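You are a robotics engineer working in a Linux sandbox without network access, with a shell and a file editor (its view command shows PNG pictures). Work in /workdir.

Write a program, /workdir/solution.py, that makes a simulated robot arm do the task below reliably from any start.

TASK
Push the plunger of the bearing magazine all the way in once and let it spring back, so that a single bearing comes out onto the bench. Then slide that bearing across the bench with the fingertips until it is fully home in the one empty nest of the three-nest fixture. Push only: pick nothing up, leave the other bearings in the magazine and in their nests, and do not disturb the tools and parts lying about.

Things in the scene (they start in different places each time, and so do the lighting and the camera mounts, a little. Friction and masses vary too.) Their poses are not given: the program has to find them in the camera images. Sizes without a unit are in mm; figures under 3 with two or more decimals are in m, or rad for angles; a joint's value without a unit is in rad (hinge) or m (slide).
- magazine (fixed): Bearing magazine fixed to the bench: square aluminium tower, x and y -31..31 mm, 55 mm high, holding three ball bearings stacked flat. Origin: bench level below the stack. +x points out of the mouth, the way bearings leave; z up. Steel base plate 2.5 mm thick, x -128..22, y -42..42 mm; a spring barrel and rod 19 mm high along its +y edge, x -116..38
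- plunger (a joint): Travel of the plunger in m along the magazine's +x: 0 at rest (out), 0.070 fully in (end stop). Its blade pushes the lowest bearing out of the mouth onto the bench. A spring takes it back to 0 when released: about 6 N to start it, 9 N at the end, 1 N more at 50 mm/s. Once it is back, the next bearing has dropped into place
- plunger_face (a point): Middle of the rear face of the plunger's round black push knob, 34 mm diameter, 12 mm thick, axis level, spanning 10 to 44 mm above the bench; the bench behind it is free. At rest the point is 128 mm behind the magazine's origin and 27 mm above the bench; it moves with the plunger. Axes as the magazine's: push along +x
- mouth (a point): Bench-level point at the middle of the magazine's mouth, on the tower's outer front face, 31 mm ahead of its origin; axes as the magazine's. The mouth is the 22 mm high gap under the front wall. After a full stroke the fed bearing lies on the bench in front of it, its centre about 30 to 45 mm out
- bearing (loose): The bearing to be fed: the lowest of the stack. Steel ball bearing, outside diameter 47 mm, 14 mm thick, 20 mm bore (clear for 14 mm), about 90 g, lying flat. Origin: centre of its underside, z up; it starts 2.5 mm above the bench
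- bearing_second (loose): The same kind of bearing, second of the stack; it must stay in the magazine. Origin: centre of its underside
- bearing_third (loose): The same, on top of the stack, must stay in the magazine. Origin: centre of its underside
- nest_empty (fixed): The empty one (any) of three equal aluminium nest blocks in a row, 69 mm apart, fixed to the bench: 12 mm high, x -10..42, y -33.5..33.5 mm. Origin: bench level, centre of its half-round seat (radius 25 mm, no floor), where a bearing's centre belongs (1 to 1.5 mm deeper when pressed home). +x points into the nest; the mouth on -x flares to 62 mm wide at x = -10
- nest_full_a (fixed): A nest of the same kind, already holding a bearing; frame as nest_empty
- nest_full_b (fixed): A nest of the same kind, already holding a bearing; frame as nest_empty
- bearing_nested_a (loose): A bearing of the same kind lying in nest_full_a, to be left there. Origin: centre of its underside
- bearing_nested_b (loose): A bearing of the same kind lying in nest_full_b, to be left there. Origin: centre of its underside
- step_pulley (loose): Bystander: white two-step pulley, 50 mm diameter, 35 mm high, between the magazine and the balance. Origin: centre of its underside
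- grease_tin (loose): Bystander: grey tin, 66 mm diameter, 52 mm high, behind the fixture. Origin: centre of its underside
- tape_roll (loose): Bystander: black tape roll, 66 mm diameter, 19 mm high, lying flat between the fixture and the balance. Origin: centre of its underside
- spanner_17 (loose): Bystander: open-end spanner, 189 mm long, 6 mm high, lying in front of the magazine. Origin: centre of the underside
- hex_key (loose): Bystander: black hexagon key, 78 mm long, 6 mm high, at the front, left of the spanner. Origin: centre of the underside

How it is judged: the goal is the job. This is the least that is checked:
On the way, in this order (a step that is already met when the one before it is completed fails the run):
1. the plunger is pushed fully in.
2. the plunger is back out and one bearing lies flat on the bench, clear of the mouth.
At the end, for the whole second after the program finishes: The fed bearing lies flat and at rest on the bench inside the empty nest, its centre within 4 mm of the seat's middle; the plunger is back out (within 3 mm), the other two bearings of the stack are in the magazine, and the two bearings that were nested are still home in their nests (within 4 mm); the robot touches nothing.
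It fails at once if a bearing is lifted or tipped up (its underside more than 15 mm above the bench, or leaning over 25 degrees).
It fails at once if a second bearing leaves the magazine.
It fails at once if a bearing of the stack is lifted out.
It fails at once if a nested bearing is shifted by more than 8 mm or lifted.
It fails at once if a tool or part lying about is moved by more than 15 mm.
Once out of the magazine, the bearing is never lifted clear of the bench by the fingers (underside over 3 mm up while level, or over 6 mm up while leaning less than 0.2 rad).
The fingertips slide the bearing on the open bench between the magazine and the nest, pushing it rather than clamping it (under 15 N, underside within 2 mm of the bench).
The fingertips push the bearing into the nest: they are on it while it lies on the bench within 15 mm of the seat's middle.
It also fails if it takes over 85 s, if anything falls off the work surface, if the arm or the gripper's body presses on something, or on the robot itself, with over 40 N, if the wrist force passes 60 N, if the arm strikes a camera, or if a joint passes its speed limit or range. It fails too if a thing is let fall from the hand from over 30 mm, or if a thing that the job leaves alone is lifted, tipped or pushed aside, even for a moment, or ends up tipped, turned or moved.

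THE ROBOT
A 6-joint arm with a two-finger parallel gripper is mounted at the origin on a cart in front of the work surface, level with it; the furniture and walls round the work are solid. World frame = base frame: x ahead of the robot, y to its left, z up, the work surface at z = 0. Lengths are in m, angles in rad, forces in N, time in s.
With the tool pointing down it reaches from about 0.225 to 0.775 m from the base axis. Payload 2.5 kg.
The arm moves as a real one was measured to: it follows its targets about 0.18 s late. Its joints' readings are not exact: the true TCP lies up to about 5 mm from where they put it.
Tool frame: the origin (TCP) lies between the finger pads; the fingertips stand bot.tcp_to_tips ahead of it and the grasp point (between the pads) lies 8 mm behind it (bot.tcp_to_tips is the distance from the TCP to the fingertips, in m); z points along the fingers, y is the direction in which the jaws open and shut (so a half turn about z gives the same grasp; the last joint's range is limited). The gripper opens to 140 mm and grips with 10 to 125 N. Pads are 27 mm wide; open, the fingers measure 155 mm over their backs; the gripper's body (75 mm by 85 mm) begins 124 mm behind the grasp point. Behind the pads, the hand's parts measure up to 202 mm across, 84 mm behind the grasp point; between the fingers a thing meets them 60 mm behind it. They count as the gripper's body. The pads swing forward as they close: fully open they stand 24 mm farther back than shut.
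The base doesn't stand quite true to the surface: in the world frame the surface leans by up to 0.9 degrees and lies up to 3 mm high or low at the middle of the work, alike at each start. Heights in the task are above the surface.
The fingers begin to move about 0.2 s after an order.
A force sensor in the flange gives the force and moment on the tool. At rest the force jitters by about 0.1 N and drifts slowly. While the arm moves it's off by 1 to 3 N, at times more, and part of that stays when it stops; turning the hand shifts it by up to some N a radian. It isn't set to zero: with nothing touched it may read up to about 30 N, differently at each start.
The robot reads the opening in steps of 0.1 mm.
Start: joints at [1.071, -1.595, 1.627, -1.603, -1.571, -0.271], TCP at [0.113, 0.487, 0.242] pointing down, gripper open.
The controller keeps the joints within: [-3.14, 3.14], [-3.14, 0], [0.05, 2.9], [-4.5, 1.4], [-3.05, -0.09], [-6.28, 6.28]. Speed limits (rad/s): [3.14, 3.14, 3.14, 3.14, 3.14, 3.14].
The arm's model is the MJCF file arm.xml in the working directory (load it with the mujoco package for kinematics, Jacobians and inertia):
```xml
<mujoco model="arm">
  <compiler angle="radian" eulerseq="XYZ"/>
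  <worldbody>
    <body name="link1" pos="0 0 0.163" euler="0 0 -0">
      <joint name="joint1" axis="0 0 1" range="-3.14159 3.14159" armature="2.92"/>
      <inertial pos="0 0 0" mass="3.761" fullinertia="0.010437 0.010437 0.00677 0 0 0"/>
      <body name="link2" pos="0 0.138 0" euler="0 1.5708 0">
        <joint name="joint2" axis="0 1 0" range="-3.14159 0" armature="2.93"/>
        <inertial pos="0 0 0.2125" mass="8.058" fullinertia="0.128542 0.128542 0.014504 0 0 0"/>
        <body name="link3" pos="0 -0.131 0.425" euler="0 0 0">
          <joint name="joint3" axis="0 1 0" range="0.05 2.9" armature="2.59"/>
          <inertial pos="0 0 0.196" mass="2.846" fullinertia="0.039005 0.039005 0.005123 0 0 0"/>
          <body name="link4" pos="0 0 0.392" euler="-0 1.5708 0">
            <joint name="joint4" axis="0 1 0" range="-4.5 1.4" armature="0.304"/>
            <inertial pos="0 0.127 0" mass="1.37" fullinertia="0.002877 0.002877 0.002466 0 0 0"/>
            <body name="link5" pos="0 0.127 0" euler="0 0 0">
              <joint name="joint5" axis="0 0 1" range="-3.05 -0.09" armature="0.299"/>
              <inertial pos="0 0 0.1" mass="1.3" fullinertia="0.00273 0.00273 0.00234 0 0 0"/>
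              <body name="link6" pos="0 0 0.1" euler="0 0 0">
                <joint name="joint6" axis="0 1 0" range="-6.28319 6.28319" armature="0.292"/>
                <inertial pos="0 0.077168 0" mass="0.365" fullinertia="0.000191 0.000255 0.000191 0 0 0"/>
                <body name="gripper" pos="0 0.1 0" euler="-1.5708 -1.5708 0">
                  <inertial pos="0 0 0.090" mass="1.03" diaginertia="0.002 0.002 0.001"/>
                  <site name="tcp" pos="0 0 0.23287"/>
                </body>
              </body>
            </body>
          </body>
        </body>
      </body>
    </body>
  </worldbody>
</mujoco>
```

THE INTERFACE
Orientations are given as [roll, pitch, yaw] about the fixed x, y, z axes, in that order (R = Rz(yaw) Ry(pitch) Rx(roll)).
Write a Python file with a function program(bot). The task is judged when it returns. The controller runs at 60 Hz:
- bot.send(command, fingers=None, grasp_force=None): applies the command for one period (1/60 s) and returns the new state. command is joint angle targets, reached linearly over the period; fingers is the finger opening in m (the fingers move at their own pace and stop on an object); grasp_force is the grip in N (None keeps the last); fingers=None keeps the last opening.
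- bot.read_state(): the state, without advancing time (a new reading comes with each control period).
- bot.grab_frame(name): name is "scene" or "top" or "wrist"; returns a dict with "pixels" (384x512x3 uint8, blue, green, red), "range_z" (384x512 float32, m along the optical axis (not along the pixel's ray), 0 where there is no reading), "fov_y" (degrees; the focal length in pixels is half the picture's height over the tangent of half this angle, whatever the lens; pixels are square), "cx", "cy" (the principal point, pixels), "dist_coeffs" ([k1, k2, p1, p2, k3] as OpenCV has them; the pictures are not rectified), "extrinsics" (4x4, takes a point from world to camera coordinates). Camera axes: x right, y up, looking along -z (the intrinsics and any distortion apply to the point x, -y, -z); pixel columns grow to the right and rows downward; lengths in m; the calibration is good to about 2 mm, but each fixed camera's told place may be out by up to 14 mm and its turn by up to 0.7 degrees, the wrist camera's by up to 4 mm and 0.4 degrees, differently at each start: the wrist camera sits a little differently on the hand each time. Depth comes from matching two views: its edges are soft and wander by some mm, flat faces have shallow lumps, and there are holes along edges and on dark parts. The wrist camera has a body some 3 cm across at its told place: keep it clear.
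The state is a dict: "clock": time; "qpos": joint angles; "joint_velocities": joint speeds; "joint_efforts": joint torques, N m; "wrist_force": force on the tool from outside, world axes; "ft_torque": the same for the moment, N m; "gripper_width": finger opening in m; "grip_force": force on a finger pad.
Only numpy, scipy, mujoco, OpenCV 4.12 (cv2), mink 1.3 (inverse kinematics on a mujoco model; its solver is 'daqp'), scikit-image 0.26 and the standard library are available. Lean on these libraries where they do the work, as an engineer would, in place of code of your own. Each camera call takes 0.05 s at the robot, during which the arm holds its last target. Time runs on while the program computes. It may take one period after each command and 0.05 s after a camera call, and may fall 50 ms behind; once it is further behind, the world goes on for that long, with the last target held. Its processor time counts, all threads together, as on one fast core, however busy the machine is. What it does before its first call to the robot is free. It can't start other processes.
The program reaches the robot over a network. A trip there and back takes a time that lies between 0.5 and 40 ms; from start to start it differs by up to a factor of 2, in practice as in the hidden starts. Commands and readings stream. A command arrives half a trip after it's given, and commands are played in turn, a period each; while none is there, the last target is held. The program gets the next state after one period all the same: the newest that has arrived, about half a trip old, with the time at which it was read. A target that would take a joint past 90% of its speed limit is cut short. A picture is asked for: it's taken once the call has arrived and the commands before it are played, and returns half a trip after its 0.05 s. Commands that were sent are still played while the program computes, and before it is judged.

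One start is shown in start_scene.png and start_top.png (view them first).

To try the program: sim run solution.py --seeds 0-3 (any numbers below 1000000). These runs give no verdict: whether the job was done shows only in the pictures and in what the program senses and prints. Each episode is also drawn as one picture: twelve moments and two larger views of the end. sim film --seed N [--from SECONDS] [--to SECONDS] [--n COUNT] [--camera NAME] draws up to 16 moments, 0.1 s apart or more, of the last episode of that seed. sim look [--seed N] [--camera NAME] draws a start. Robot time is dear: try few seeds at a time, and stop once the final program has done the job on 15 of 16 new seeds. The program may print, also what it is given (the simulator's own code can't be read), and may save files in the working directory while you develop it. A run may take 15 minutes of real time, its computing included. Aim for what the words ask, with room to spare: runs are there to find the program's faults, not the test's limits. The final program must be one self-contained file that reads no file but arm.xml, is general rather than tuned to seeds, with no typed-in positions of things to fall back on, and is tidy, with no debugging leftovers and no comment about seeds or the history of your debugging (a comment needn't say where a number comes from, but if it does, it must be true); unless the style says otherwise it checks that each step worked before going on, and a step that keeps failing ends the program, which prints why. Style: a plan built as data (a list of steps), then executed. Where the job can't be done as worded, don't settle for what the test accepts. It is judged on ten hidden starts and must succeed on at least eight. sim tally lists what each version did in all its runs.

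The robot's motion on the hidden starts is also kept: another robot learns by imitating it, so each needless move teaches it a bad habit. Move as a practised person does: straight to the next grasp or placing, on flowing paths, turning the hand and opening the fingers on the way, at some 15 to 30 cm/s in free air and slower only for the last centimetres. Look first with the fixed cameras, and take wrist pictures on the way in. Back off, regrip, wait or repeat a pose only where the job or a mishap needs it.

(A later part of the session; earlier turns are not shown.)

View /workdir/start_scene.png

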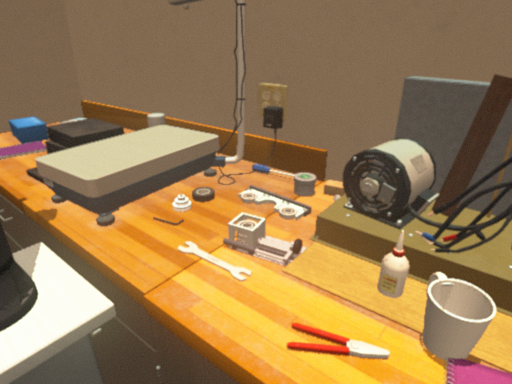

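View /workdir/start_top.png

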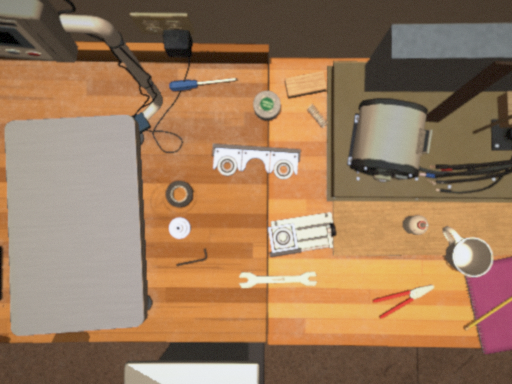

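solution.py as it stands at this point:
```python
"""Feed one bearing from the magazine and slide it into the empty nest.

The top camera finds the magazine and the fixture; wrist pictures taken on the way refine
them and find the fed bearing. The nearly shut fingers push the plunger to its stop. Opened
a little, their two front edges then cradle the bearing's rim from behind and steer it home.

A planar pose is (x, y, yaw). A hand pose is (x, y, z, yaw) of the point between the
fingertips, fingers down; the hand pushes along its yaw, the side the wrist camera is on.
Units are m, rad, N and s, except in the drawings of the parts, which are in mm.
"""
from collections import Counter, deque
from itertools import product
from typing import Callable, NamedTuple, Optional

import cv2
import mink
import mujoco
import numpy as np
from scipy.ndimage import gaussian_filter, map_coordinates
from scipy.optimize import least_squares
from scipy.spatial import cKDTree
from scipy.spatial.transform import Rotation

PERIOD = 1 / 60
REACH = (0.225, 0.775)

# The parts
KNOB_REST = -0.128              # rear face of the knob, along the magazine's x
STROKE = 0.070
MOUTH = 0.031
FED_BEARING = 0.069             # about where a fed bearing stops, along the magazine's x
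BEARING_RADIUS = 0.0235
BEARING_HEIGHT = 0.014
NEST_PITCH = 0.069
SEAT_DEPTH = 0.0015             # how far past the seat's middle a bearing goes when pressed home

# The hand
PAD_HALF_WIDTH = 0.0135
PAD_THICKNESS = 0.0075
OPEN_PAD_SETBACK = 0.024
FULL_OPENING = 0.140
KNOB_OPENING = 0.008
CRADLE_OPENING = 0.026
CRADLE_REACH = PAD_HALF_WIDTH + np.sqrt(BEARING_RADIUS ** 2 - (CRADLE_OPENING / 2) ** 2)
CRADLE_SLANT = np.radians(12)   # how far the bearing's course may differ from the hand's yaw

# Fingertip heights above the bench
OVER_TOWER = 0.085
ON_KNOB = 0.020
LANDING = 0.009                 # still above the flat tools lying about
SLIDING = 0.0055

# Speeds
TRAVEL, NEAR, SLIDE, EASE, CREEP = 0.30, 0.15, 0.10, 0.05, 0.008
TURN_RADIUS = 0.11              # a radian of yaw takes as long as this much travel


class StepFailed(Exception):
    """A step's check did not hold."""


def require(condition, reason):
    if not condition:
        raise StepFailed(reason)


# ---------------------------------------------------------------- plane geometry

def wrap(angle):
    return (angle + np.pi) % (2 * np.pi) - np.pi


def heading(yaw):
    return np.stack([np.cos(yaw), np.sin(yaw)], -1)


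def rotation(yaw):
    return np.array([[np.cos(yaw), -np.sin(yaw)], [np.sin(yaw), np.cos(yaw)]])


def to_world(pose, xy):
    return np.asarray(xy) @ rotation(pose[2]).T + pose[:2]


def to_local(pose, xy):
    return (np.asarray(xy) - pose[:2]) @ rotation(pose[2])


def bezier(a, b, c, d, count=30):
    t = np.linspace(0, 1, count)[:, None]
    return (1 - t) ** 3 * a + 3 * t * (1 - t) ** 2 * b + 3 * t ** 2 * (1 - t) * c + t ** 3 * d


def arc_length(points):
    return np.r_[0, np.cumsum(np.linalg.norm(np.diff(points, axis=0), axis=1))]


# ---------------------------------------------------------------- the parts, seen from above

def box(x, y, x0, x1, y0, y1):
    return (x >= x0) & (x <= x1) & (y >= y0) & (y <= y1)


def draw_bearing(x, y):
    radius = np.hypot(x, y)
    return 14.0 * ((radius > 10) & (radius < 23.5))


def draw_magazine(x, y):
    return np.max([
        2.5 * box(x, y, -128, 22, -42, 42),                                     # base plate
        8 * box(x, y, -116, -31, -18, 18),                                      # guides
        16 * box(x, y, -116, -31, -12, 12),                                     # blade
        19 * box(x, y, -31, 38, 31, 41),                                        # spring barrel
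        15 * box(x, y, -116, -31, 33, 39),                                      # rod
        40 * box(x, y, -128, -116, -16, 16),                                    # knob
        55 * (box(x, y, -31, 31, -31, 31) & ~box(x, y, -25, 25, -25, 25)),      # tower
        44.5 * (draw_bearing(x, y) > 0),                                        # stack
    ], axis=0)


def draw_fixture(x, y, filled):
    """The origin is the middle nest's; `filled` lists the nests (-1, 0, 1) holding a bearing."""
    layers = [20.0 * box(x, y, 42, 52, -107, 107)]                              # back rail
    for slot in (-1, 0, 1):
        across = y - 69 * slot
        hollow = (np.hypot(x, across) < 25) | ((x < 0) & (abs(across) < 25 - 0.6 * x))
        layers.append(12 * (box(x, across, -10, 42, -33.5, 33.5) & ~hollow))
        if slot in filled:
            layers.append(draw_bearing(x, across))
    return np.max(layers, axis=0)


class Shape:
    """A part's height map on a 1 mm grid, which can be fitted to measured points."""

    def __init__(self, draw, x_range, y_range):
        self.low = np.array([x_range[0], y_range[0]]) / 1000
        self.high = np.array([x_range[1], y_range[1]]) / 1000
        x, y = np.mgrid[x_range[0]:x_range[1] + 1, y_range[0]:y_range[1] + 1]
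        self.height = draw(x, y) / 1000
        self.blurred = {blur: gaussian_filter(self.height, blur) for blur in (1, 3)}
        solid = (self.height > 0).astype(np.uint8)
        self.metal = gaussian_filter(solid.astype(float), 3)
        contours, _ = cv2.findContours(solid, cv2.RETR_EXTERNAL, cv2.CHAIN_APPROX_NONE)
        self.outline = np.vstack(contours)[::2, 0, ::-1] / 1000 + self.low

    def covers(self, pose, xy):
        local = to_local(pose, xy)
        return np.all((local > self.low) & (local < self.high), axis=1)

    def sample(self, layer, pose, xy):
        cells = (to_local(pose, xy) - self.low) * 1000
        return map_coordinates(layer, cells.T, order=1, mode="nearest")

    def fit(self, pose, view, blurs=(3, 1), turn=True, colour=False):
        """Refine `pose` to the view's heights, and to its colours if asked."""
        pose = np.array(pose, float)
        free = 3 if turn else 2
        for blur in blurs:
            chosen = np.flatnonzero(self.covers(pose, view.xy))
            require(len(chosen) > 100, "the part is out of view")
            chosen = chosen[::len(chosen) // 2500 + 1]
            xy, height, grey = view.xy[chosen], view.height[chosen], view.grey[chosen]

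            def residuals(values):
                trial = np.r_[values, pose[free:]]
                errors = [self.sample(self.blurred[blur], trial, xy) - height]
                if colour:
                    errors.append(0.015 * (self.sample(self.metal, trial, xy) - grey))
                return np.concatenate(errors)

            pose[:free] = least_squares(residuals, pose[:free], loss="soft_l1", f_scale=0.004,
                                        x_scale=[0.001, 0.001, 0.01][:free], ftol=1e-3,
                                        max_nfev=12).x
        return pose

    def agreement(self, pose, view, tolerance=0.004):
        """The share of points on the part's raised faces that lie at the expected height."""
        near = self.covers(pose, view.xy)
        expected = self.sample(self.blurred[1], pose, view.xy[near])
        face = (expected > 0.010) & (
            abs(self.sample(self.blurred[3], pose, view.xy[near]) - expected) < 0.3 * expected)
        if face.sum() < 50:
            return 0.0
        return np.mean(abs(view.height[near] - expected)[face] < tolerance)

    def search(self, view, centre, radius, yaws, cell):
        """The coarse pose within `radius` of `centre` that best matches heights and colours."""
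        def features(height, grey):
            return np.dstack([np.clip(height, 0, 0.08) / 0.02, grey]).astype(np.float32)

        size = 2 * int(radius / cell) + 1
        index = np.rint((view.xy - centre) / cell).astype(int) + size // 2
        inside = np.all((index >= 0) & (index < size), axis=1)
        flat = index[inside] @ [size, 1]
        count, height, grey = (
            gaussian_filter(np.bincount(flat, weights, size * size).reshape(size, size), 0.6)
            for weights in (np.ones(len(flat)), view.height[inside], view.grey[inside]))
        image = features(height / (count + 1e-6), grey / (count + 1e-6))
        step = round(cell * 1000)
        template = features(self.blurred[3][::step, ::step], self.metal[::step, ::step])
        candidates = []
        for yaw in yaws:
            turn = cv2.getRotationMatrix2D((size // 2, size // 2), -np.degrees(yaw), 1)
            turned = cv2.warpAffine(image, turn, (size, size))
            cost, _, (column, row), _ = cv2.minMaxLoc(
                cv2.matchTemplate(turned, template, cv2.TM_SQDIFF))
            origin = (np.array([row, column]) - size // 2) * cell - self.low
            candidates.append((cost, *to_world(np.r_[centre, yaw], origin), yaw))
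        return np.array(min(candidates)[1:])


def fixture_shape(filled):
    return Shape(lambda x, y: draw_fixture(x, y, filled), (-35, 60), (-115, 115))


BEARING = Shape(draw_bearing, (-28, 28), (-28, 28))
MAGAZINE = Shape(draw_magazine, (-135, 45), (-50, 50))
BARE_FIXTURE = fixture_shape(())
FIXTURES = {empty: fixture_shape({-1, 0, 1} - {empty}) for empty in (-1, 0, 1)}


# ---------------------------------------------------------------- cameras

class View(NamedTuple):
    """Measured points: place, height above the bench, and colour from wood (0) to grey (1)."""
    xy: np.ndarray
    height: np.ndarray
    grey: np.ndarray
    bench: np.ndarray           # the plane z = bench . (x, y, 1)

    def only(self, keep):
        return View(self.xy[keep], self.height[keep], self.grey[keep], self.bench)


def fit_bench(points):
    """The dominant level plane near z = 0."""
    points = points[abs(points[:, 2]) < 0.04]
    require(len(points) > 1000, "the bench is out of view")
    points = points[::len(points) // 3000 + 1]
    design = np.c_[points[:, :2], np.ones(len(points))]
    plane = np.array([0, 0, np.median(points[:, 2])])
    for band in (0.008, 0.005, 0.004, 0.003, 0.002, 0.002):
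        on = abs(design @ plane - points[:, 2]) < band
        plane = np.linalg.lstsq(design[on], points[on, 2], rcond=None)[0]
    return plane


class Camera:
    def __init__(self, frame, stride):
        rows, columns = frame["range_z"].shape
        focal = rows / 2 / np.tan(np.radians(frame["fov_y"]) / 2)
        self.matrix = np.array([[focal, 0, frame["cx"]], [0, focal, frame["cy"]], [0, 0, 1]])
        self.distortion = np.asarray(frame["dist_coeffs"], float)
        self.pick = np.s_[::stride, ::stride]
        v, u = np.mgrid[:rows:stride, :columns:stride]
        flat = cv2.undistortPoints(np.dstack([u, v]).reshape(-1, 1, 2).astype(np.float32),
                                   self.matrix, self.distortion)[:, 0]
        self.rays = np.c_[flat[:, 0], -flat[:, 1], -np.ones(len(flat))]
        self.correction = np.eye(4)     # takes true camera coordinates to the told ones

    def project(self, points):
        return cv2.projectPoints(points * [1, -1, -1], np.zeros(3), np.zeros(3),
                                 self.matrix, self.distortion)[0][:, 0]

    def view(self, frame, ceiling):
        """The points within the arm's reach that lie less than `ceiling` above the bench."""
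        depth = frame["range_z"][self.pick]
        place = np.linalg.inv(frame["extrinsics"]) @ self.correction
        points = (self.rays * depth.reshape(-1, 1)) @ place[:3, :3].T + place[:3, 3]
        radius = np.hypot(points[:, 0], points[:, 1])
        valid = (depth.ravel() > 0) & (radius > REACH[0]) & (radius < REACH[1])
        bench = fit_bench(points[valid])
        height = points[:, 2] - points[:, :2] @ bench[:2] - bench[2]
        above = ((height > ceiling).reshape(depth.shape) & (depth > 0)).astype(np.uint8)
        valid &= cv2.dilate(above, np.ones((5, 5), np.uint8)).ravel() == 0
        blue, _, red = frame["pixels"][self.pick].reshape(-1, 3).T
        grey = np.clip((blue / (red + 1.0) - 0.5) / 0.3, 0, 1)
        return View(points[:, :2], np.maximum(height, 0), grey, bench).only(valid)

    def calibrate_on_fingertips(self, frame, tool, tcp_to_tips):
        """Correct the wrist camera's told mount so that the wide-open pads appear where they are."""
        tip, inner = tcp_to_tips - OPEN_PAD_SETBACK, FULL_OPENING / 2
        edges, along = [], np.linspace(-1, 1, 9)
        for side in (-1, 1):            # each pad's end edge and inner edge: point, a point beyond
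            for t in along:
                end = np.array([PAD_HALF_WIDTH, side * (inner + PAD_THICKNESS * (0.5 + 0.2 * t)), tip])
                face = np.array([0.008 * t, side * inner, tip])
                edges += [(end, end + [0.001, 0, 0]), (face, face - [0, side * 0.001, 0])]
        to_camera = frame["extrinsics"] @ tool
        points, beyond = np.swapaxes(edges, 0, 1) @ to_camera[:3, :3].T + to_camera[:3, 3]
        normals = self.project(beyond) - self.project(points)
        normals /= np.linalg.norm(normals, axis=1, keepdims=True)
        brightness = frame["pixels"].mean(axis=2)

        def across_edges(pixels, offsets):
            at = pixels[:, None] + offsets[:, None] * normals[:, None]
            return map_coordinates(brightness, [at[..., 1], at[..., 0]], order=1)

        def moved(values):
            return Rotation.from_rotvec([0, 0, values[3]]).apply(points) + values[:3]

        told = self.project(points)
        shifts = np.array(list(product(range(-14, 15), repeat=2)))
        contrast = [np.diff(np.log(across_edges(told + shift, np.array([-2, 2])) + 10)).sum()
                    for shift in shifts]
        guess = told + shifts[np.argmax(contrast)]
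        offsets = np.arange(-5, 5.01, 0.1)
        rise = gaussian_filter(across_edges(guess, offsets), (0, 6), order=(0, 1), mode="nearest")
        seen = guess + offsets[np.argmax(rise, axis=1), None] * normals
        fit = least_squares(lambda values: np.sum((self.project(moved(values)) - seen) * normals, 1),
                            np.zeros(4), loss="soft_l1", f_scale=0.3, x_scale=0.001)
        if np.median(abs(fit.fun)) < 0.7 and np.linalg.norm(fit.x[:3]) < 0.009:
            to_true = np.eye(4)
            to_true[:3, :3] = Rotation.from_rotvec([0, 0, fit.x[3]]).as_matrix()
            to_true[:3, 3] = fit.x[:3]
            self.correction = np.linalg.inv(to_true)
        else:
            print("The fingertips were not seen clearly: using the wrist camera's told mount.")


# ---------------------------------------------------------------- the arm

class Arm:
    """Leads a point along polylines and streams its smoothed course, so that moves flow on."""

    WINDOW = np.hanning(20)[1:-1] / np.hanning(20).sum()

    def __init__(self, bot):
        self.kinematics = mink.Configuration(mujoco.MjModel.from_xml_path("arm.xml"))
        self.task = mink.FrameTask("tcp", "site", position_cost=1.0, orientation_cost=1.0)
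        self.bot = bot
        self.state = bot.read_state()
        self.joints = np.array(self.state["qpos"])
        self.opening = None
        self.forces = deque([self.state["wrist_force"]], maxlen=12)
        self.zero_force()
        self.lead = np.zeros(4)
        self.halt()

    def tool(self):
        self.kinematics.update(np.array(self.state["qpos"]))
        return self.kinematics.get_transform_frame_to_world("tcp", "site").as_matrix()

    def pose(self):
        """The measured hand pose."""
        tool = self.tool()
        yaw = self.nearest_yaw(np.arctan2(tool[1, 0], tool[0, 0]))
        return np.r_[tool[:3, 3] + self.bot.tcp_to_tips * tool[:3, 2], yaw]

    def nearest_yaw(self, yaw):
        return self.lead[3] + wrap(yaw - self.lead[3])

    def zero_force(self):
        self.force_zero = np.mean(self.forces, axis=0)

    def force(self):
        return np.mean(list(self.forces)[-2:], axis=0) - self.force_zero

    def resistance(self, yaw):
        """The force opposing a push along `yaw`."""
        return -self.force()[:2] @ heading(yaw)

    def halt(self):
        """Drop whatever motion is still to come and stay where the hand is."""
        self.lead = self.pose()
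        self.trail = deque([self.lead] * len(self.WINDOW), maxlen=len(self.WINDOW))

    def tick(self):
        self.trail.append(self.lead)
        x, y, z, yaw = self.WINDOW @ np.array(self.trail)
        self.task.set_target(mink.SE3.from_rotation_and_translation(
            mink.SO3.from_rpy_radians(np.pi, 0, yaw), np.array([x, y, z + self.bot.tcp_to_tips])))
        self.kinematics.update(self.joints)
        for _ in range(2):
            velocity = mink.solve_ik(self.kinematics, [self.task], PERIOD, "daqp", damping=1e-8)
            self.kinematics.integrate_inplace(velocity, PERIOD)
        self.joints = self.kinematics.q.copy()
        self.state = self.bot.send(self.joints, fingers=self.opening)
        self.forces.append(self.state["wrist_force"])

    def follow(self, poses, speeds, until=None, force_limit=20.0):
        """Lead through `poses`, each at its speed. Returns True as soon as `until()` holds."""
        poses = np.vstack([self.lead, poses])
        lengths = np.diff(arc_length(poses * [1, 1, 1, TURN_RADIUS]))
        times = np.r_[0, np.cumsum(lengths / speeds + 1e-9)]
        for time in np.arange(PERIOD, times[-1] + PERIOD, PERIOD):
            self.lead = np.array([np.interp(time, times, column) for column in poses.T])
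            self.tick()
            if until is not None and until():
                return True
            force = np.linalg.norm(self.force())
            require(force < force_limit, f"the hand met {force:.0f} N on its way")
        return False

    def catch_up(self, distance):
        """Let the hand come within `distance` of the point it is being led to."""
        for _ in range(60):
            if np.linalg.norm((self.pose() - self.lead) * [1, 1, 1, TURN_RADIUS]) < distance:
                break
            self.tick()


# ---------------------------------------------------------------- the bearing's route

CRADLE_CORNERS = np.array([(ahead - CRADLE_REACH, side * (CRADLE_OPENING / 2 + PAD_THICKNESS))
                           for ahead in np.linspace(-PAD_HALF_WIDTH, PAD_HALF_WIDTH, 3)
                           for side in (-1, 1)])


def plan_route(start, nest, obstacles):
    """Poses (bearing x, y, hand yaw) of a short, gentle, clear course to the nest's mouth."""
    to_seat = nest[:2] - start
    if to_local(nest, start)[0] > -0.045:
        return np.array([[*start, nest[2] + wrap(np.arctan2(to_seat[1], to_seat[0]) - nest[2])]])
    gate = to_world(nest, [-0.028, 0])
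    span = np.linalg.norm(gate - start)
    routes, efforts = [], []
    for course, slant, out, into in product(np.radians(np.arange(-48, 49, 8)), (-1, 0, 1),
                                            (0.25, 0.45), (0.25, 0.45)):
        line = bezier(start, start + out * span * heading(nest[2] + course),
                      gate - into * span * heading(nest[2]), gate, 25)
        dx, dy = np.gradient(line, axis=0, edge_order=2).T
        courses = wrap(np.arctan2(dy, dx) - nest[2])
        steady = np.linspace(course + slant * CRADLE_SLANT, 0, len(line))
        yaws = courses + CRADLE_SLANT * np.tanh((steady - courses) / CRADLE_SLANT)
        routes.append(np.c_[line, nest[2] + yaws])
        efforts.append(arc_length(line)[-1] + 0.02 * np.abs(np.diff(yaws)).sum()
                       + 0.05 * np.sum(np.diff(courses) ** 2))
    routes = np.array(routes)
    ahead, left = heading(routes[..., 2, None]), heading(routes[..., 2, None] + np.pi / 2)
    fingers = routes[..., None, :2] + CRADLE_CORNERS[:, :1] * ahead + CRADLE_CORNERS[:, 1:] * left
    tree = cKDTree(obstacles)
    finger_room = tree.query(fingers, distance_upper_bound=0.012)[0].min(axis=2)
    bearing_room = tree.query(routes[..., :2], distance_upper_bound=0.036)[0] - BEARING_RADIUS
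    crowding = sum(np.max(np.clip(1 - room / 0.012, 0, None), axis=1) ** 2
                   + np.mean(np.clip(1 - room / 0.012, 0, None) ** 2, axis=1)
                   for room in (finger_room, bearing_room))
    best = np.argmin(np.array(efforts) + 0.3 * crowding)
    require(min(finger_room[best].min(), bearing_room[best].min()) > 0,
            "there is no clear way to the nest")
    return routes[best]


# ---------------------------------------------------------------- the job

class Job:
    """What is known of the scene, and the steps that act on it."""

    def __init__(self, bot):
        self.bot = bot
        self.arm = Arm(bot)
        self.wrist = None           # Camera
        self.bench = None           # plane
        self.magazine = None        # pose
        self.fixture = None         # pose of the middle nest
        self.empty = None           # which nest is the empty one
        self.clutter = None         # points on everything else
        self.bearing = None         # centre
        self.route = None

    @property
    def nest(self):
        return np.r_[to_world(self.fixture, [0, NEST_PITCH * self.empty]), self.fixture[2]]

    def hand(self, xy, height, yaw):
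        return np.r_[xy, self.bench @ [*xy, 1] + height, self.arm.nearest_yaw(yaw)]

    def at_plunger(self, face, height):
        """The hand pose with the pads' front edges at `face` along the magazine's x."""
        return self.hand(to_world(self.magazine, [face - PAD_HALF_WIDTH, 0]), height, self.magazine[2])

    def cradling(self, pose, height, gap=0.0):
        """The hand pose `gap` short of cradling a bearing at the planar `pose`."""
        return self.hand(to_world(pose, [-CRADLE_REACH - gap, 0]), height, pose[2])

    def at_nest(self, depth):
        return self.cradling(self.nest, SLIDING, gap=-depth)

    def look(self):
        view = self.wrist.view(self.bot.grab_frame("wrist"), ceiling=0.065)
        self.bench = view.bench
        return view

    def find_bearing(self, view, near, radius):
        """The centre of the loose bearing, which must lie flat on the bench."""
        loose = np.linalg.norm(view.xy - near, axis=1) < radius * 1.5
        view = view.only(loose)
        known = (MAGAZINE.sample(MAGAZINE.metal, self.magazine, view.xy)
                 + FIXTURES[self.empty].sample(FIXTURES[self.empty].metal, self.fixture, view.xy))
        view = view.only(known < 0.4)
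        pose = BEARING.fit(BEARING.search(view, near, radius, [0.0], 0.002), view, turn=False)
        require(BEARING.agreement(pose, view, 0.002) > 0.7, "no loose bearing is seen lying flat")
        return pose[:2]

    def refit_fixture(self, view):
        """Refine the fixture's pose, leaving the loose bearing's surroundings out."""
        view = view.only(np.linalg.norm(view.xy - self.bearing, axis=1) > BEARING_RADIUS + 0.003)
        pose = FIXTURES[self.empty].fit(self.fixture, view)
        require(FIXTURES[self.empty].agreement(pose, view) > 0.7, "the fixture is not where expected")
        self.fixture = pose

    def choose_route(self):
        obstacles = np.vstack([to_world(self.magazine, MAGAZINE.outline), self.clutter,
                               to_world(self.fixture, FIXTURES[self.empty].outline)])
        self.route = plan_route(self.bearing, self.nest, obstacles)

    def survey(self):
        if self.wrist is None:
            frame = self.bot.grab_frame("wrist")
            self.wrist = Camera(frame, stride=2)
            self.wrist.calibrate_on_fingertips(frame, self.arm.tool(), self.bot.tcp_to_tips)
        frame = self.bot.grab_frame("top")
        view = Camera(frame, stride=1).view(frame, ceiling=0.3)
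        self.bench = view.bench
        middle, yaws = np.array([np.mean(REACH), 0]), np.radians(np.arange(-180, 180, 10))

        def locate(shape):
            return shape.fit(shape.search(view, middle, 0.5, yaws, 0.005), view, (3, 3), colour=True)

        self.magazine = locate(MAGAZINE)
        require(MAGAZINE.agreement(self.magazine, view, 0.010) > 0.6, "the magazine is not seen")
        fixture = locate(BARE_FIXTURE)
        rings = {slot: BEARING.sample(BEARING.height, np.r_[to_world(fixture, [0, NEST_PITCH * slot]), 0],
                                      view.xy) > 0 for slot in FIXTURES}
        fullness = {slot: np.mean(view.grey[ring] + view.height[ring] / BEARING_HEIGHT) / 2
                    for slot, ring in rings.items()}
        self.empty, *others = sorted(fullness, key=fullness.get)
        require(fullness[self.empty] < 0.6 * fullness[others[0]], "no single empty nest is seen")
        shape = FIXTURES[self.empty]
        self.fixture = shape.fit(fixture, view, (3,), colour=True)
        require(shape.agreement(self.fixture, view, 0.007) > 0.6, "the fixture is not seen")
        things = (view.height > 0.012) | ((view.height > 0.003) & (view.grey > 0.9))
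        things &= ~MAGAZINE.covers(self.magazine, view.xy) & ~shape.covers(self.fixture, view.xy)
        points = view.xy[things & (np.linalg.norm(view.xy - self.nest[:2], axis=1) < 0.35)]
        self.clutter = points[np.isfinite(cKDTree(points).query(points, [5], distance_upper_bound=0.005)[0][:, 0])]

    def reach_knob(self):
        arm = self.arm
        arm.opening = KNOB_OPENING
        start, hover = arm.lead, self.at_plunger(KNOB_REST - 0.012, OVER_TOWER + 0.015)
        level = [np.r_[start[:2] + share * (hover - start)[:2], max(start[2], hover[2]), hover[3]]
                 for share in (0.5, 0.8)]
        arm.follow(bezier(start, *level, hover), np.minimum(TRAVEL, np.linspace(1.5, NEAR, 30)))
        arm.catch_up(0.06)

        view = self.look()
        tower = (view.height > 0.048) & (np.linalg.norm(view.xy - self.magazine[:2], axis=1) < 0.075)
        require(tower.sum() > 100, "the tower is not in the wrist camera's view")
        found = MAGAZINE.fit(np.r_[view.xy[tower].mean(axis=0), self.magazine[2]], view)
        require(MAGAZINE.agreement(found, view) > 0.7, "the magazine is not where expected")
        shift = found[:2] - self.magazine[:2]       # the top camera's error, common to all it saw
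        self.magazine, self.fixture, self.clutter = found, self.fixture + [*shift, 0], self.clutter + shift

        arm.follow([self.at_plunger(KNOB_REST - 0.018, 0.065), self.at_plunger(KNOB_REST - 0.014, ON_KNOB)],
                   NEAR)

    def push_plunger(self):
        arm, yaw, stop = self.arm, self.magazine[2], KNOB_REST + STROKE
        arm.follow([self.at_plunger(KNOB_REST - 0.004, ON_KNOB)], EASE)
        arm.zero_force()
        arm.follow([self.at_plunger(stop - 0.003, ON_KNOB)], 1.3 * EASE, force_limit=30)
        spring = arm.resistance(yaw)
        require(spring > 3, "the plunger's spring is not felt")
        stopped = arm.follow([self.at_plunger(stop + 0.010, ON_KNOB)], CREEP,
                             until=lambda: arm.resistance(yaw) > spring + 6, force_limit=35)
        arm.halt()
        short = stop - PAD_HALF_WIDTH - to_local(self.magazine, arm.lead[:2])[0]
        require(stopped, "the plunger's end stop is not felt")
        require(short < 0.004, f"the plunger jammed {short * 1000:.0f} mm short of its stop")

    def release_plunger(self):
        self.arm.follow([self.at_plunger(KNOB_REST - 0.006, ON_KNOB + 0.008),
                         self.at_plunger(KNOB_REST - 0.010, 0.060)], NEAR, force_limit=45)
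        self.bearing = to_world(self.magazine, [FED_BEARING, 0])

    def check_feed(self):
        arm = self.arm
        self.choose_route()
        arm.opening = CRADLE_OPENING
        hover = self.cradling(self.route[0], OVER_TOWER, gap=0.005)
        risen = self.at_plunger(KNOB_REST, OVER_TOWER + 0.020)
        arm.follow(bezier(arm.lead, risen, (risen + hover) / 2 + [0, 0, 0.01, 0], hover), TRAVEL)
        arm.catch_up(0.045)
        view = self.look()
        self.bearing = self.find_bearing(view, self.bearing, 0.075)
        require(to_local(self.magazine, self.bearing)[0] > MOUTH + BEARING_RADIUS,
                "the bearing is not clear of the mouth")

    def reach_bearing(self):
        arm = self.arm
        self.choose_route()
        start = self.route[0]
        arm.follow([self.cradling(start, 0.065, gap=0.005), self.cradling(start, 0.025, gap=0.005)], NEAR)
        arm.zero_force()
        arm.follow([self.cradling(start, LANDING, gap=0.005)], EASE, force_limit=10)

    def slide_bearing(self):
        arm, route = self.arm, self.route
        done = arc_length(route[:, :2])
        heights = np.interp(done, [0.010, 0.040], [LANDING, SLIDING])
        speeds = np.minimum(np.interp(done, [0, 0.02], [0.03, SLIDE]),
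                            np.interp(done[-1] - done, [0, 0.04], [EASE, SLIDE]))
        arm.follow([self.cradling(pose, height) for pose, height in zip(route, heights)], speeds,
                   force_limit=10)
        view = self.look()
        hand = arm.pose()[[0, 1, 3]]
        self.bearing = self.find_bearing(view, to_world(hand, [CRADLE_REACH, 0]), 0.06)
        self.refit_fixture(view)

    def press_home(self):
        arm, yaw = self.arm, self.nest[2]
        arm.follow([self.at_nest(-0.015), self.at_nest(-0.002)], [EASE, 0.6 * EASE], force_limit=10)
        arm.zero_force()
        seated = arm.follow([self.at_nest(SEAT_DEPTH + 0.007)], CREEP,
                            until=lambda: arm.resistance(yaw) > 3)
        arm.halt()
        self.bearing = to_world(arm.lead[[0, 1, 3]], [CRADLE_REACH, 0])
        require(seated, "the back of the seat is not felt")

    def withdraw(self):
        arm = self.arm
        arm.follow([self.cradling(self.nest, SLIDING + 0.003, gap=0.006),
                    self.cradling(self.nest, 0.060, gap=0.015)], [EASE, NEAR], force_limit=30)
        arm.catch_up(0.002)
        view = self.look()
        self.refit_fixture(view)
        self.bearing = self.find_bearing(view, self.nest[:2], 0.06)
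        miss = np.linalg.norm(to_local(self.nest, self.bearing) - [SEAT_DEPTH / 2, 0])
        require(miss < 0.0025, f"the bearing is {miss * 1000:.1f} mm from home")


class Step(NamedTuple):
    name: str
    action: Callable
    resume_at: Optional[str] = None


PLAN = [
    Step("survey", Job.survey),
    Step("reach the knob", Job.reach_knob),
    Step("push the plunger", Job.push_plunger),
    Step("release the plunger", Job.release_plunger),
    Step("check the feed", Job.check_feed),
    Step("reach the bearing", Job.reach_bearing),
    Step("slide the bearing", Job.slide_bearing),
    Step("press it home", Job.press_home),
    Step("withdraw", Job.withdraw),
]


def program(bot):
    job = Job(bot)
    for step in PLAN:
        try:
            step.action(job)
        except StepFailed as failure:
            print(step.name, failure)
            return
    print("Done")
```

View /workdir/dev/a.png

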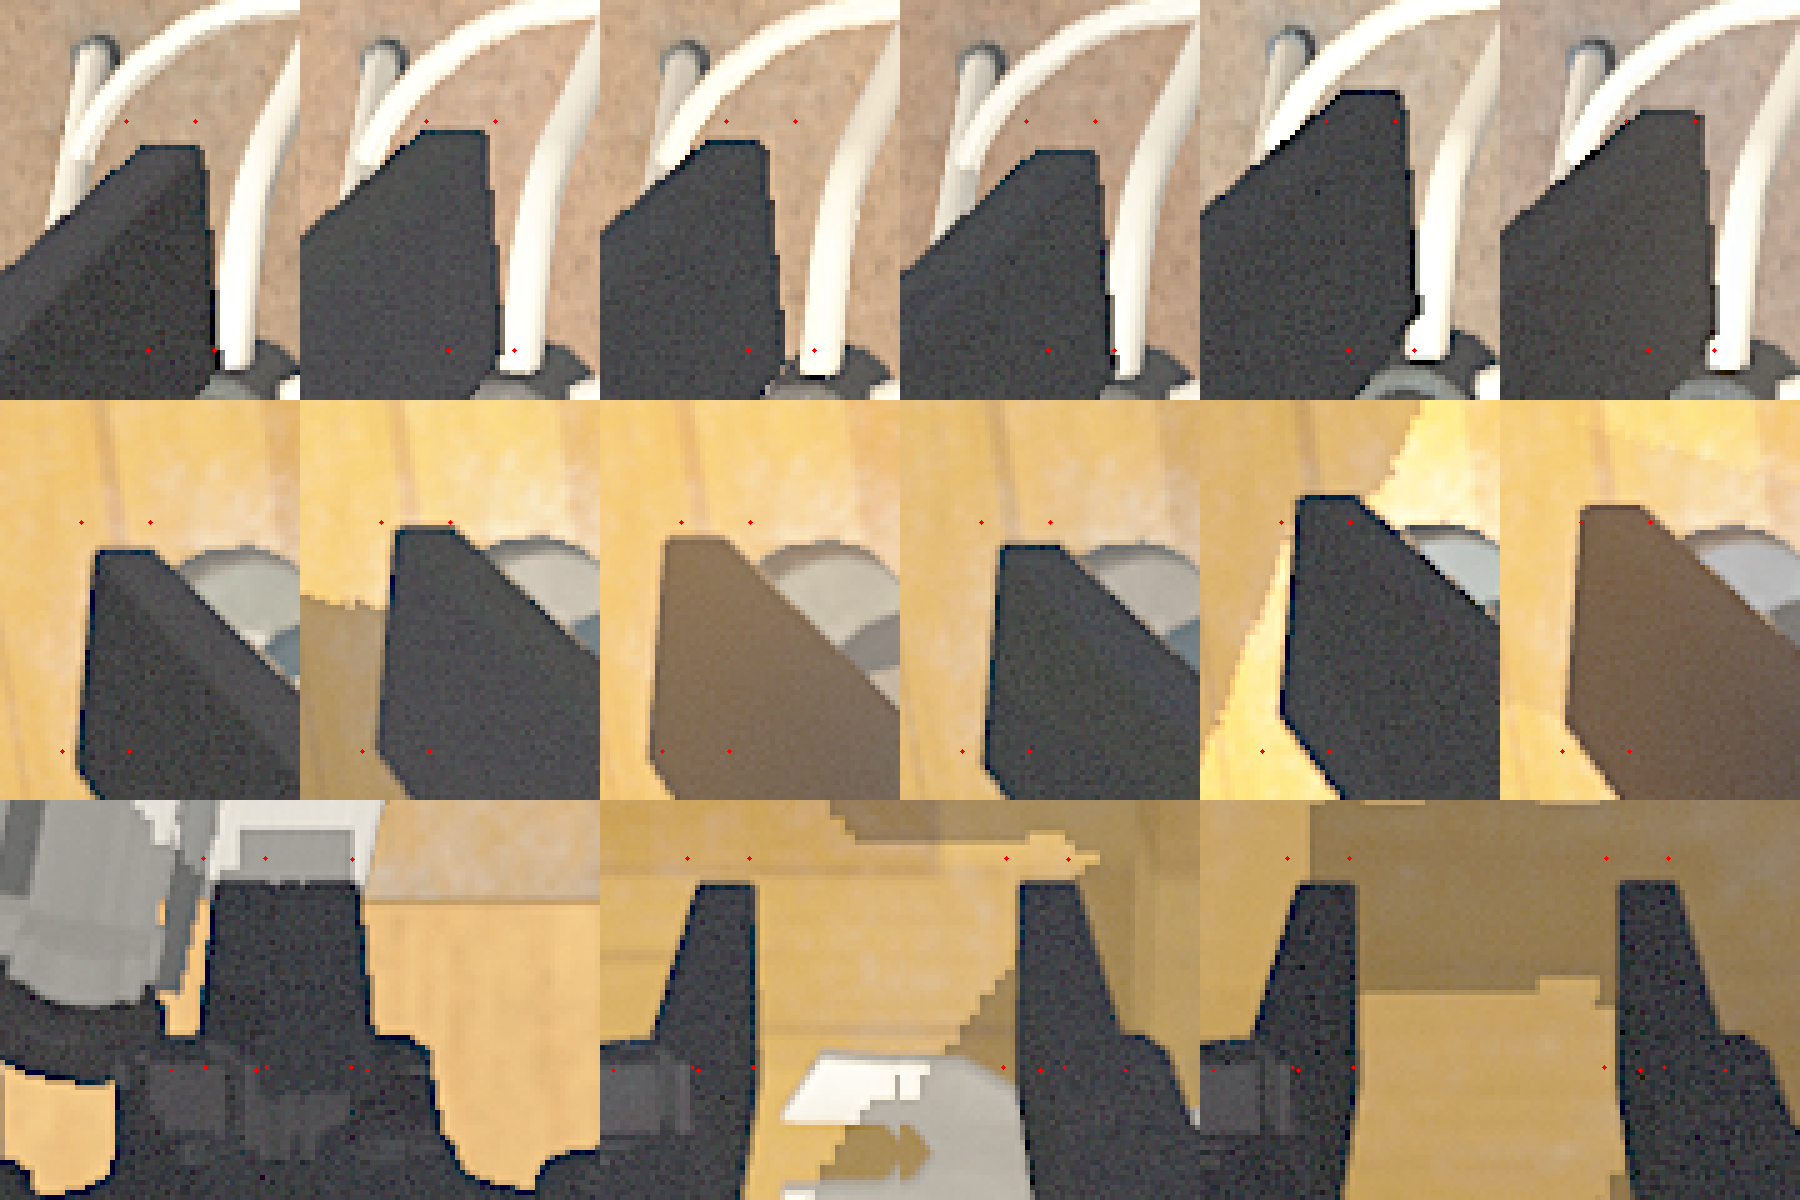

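```bash
cd /workdir; python - <<'E'
s=open('solution.py').read()
s=s.replace('''"""The coarse pose within `radius` of `centre` that best matches heights and colours."""''','''"""The mismatch and coarse pose of the best match within `radius` of `centre`."""''')
s=s.replace('''        return np.array(min(candidates)[1:])
''','''        cost, *pose = min(candidates)
        return cost, np.array(pose)
''')
a=s.index('def fixture_shape');b=s.index('BEARING = Shape')
s=s[:a]+s[b:]
s=s.replace('''BARE_FIXTURE = fixture_shape(())
FIXTURES = {empty: fixture_shape({-1, 0, 1} - {empty}) for empty in (-1, 0, 1)}''','''FIXTURES = {empty: Shape(partial(draw_fixture, empty), (-35, 60), (-115, 115)) for empty in (-1, 0, 1)}''')
s=s.replace('from itertools','from functools import partial\nfrom itertools')
s=s.replace('def draw_fixture(x, y, filled)','def draw_fixture(empty, x, y)').replace('`filled` lists the nests (-1, 0, 1) holding a bearing.','all nests (-1, 0, 1) but `empty` hold a bearing.').replace('if slot in filled','if slot != empty')
s=s.replace('BEARING.search(view, near, radius, [0.0], 0.002), view','BEARING.search(view, near, radius, [0.0], 0.002)[1], view')
a=s.index('\n        def locate(shape)');b=s.index('        things = (view')
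s=s[:a]+'''        _, pose = MAGAZINE.search(view, middle, 0.45, yaws, 0.006)
        self.magazine = MAGAZINE.fit(pose, view, (3, 3), colour=True)
        require(MAGAZINE.agreement(self.magazine, view, 0.010) > 0.6, "the magazine is not seen")
        matches = {empty: shape.search(view, middle, 0.45, yaws, 0.006) for empty, shape in FIXTURES.items()}
        self.empty = min(matches, key=lambda empty: matches[empty][0])
        print({k:(round(m[0]),m[1]) for k,m in matches.items()})
        shape = FIXTURES[self.empty]
        self.fixture = shape.fit(matches[self.empty][1], view, (3, 3), colour=True)
        require(shape.agreement(self.fixture, view, 0.007) > 0.6, "the fixture is not seen")
'''+s[b:]
open('solution.py','w').write(s)
E
python dev/off.py
```

```text
{-1: (42, array([ 0.6639, -0.1407,  0.1745])), 0: (100, array([ 0.6639, -0.1407,  0.1745])), 1: (95, array([ 0.7171, -0.12  , -2.7925]))}
0.94 [ 0.4376 -0.2302  1.4006] [ 0.6609 -0.1376  0.1139] -1 [-0.0014  0.0027  0.0001] [ 0.0109  0.0709 -0.0692 -0.0934] [ 0.0136  0.0696 -0.0705 -0.0929] 0.86 0.93
  route 0.1760268810000003 [-19. -17. -12.  -9.  -6.   1.   7.]
{-1: (107, array([ 0.64  , -0.1333, -0.1745])), 0: (42, array([ 0.649, -0.137,  0.   ])), 1: (106, array([ 0.643, -0.137,  0.   ]))}
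0.92 [ 0.4185 -0.2484  1.6052] [ 0.6466 -0.1387 -0.061 ] 0 [-0.0002  0.0004 -0.003 ] [ 0.0142  0.0702 -0.0696 -0.0959] [ 0.0139  0.0698 -0.07   -0.0928] 0.84 0.89
  route 0.17225441799999963 [-5.  2.  5.  5.  3. -1. -3.]
{-1: (82, array([ 0.6469, -0.1285, -0.1745])), 0: (95, array([ 0.6469, -0.1285, -0.1745])), 1: (43, array([ 0.6469, -0.1285, -0.1745]))}
0.93 [ 0.431  -0.176   1.7432] [ 0.6462 -0.1292 -0.0941] 1 [ 0.0025  0.0016 -0.0017] [ 0.0115  0.0675 -0.0724 -0.0947] [ 0.0136  0.0699 -0.0701 -0.0925] 0.83 0.90
  route 0.17573508599999954 [ 2.  6.  8.  7.  4. -1. -5.]
{-1: (96, array([ 0.625, -0.125,  0.   ])), 0: (47, array([ 0.6253, -0.1292,  0.1745])), 1: (98, array([ 0.6253, -0.1292,  0.1745]))}
0.91 [ 0.4521 -0.2339  1.3708] [ 0.6287 -0.1268  0.0831] 0 [-0.0011  0.0025 -0.0018] [ 0.0118  0.0715 -0.0687 -0.095 ] [ 0.014   0.0701 -0.07   -0.0928] 0.85 0.94
  route 0.15891856000000004 [-20.  -6.   7.  15.  17.  11.   5.]
{-1: (109, array([ 0.6549, -0.1177, -0.1745])), 0: (39, array([ 0.661, -0.119,  0.   ])), 1: (105, array([ 0.661, -0.119,  0.   ]))}
0.91 [ 0.4544 -0.202   1.4612] [ 0.6641 -0.121  -0.035 ] 0 [-0.0015 -0.0033 -0.0009] [ 0.0168  0.0712 -0.0687 -0.0929] [ 0.0135  0.0698 -0.07   -0.0926] 0.84 0.90
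  route 0.158952364000001 [-19.  -9.  -4.  -2.  -2.  -3.  -2.]
{-1: (36, array([ 0.6469, -0.1132,  0.1745])), 0: (106, array([ 0.6469, -0.1132,  0.1745])), 1: (98, array([ 0.6469, -0.1132,  0.1745]))}
0.91 [ 0.4501 -0.215   1.4026] [ 0.6459 -0.1115  0.1083] -1 [-0.0004 -0.0016  0.0018] [ 0.0148  0.0703 -0.0696 -0.0912] [ 0.0135  0.0698 -0.0702 -0.0931] 0.80 0.90
  route 0.15851027099999904 [-19. -17. -13.  -9.  -5.   1.   6.]
{-1: (96, array([ 0.625, -0.125,  0.   ])), 0: (47, array([ 0.6253, -0.1292,  0.1745])), 1: (98, array([ 0.6253, -0.1292,  0.1745]))}
[ 0.4521 -0.2339  1.3708] [ 0.6287 -0.1268  0.0831]
a [ 0.6243 -0.1315  0.0851] 0.9678058444774641 -0.0007249920765214852 0.005805470000000312 0.010586390000000279
moving [ 0.6244 -0.1313  0.0836] 0.9668976135488837 -0.0012863373834385962 0.005538892999998879 0.010079903000001167
b [ 0.4491 -0.2362  1.3592] 0.6915215745647237 -0.002589037947727424 0.004898197000001048 0.01256288199999922
c [ 0.4482 -0.2346  1.3689] 0.5912806539509536 -0.0007866794137116927 0.004854248000000894 0.012709244999999925
d [ 0.6249 -0.1289  0.0867] 0.9956627812415288 -0.0011683632679910065 0.004919198999999708 0.01742398500000064
```

View /workdir/dev/a.png

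```bash
cd /workdir; cat >> dev/off.py <<'E'
np.set_printoptions(precision=0,suppress=True,linewidth=250)
e=[e for e in o if e['tag']=='b'][0];v=j.wrist.view(e['f'],.065);p=S.MAGAZINE.fit(j.magazine,v);L=S.to_local(p,v.xy)*1000
print(np.arange(-46,47,2))
for x0,x1 in((-110,-90),(-80,-40),(-3,3),(33,37),(-30,-26)):
    k=(L[:,0]>x0)&(L[:,0]<x1);print(x0,[int(round(np.median(v.height[q])*1000)) if (q:=k&(abs(L[:,1]-y)<1)).any() else -1 for y in range(-46,47,2)])
for y0,y1 in((-4,4),(34,38)):
    k=(L[:,1]>y0)&(L[:,1]<y1);print(y0,[(x,int(round(np.median(v.height[q])*1000))) for x in range(-134,47,3) if (q:=k&(abs(L[:,0]-x)<1.5)).any()])
E
python dev/off.py | tail -8
```

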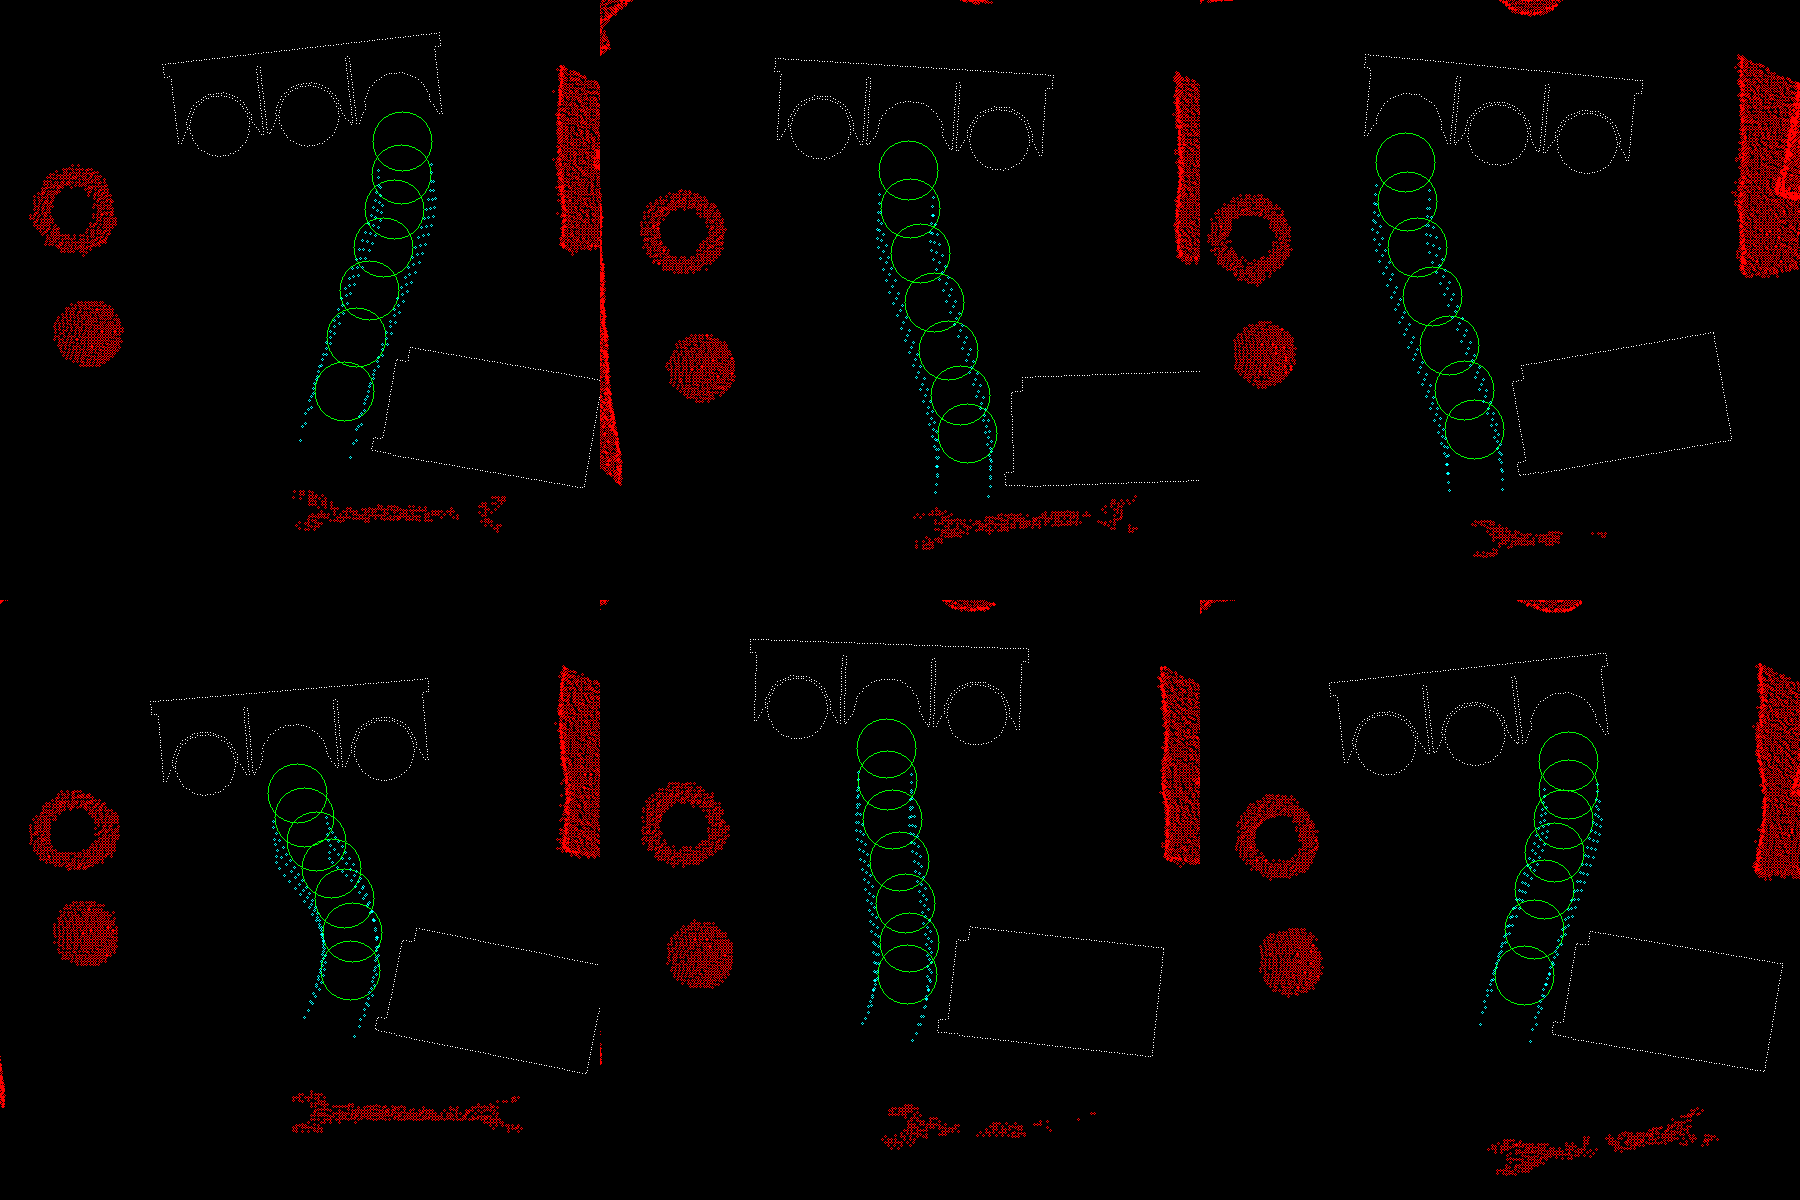

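```text
[-46 -44 -42 -40 -38 -36 -34 -32 -30 -28 -26 -24 -22 -20 -18 -16 -14 -12 -10  -8  -6  -4  -2   0   2   4   6   8  10  12  14  16  18  20  22  24  26  28  30  32  34  36  38  40  42  44  46]
-110 [0, 0, 3, 2, 2, 2, 3, 3, 3, 2, 3, 2, 3, 4, 8, 9, 7, 12, 15, 16, 16, 16, 16, 16, 16, 16, 16, 16, 12, 9, 9, 7, 2, 3, 3, 2, 3, 3, 3, 3, 14, 15, 14, 7, 0, 0, 0]
-80 [0, 1, 2, 3, 2, 2, 2, 3, 2, 3, 2, 2, 2, 3, 7, 9, 8, 10, 15, 16, 16, 16, 15, 16, 16, 16, 16, 15, 12, 8, 9, 8, 4, 2, 3, 3, 3, 3, 3, 3, 13, 15, 15, 8, 3, 0, 0]
-3 [0, 0, 2, 1, 2, 3, 3, 11, 45, 55, 50, 17, 42, 44, 44, 43, 43, 44, 36, 4, 2, 2, 3, 3, 2, 2, 3, 3, 25, 44, 43, 43, 44, 45, 44, 39, 54, 54, 49, -1, 24, 24, 19, 18, 16, 6, 2]
33 [0, 0, 0, 0, 1, 0, 0, -1, 9, 12, 34, -1, 18, 17, 30, 8, 11, 19, -1, 21, -1, -1, 11, 25, 27, -1, 8, 13, 13, -1, -1, 9, -1, -1, 23, 30, -1, -1, 18, -1, 16, 21, 18, 17, 14, 7, 1]
-30 [0, 0, 2, 2, 2, 3, 12, 17, 49, 55, 55, 55, 55, 55, 55, 55, 55, 55, 55, 55, 55, 55, 55, 55, 55, 55, 55, 54, 54, 55, 54, 55, 55, 55, 54, 55, 55, 55, -1, -1, 28, 21, 19, 18, 16, 4, 3]
-4 [(-131, 32), (-128, 39), (-125, 42), (-122, 43), (-119, 43), (-116, 38), (-113, 34), (-110, 29), (-107, 17), (-104, 16), (-101, 16), (-98, 15), (-95, 16), (-92, 15), (-89, 15), (-86, 16), (-83, 16), (-80, 16), (-77, 15), (-74, 16), (-71, 16), (-68, 16), (-65, 16), (-62, 15), (-59, 15), (-56, 15), (-53, 15), (-50, 16), (-47, 16), (-44, 16), (-41, 16), (-38, 16), (-35, 22), (-32, 43), (-29, 55), (-26, 52), (-23, 44), (-20, 44), (-17, 43), (-14, 44), (-11, 43), (-8, 3), (-5, 2), (-2, 2), (1, 3), (4, 2), (7, 3), (10, 42), (13, 44), (16, 43), (19, 45), (22, 43), (25, 49), (28, 54), (31, 53), (34, 26), (37, 10), (40, 0), (43, 0), (46, 0)]
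34 [(-134, 0), (-131, 1), (-128, 1), (-125, 3), (-122, 7), (-116, 18), (-113, 19), (-110, 19), (-107, 16), (-104, 15), (-101, 15), (-98, 15), (-95, 15), (-92, 16), (-89, 15), (-86, 15), (-83, 15), (-80, 15), (-77, 15), (-74, 15), (-71, 14), (-68, 14), (-65, 15), (-62, 15), (-59, 15), (-56, 15), (-53, 15), (-50, 15), (-47, 16), (-44, 15), (-41, 16), (-38, 18), (-35, 19), (-32, 19), (-29, 19), (-26, 21), (-23, 18), (-20, 19), (-17, 20), (-14, 20), (-11, 20), (-8, 19), (-5, 18), (-2, 21), (1, 22), (4, 22), (7, 20), (10, 20), (13, 25), (16, 21), (19, 20), (22, 22), (25, 20), (28, 21), (31, 21), (34, 21), (37, 16), (40, 0), (43, 0), (46, 0)]
```

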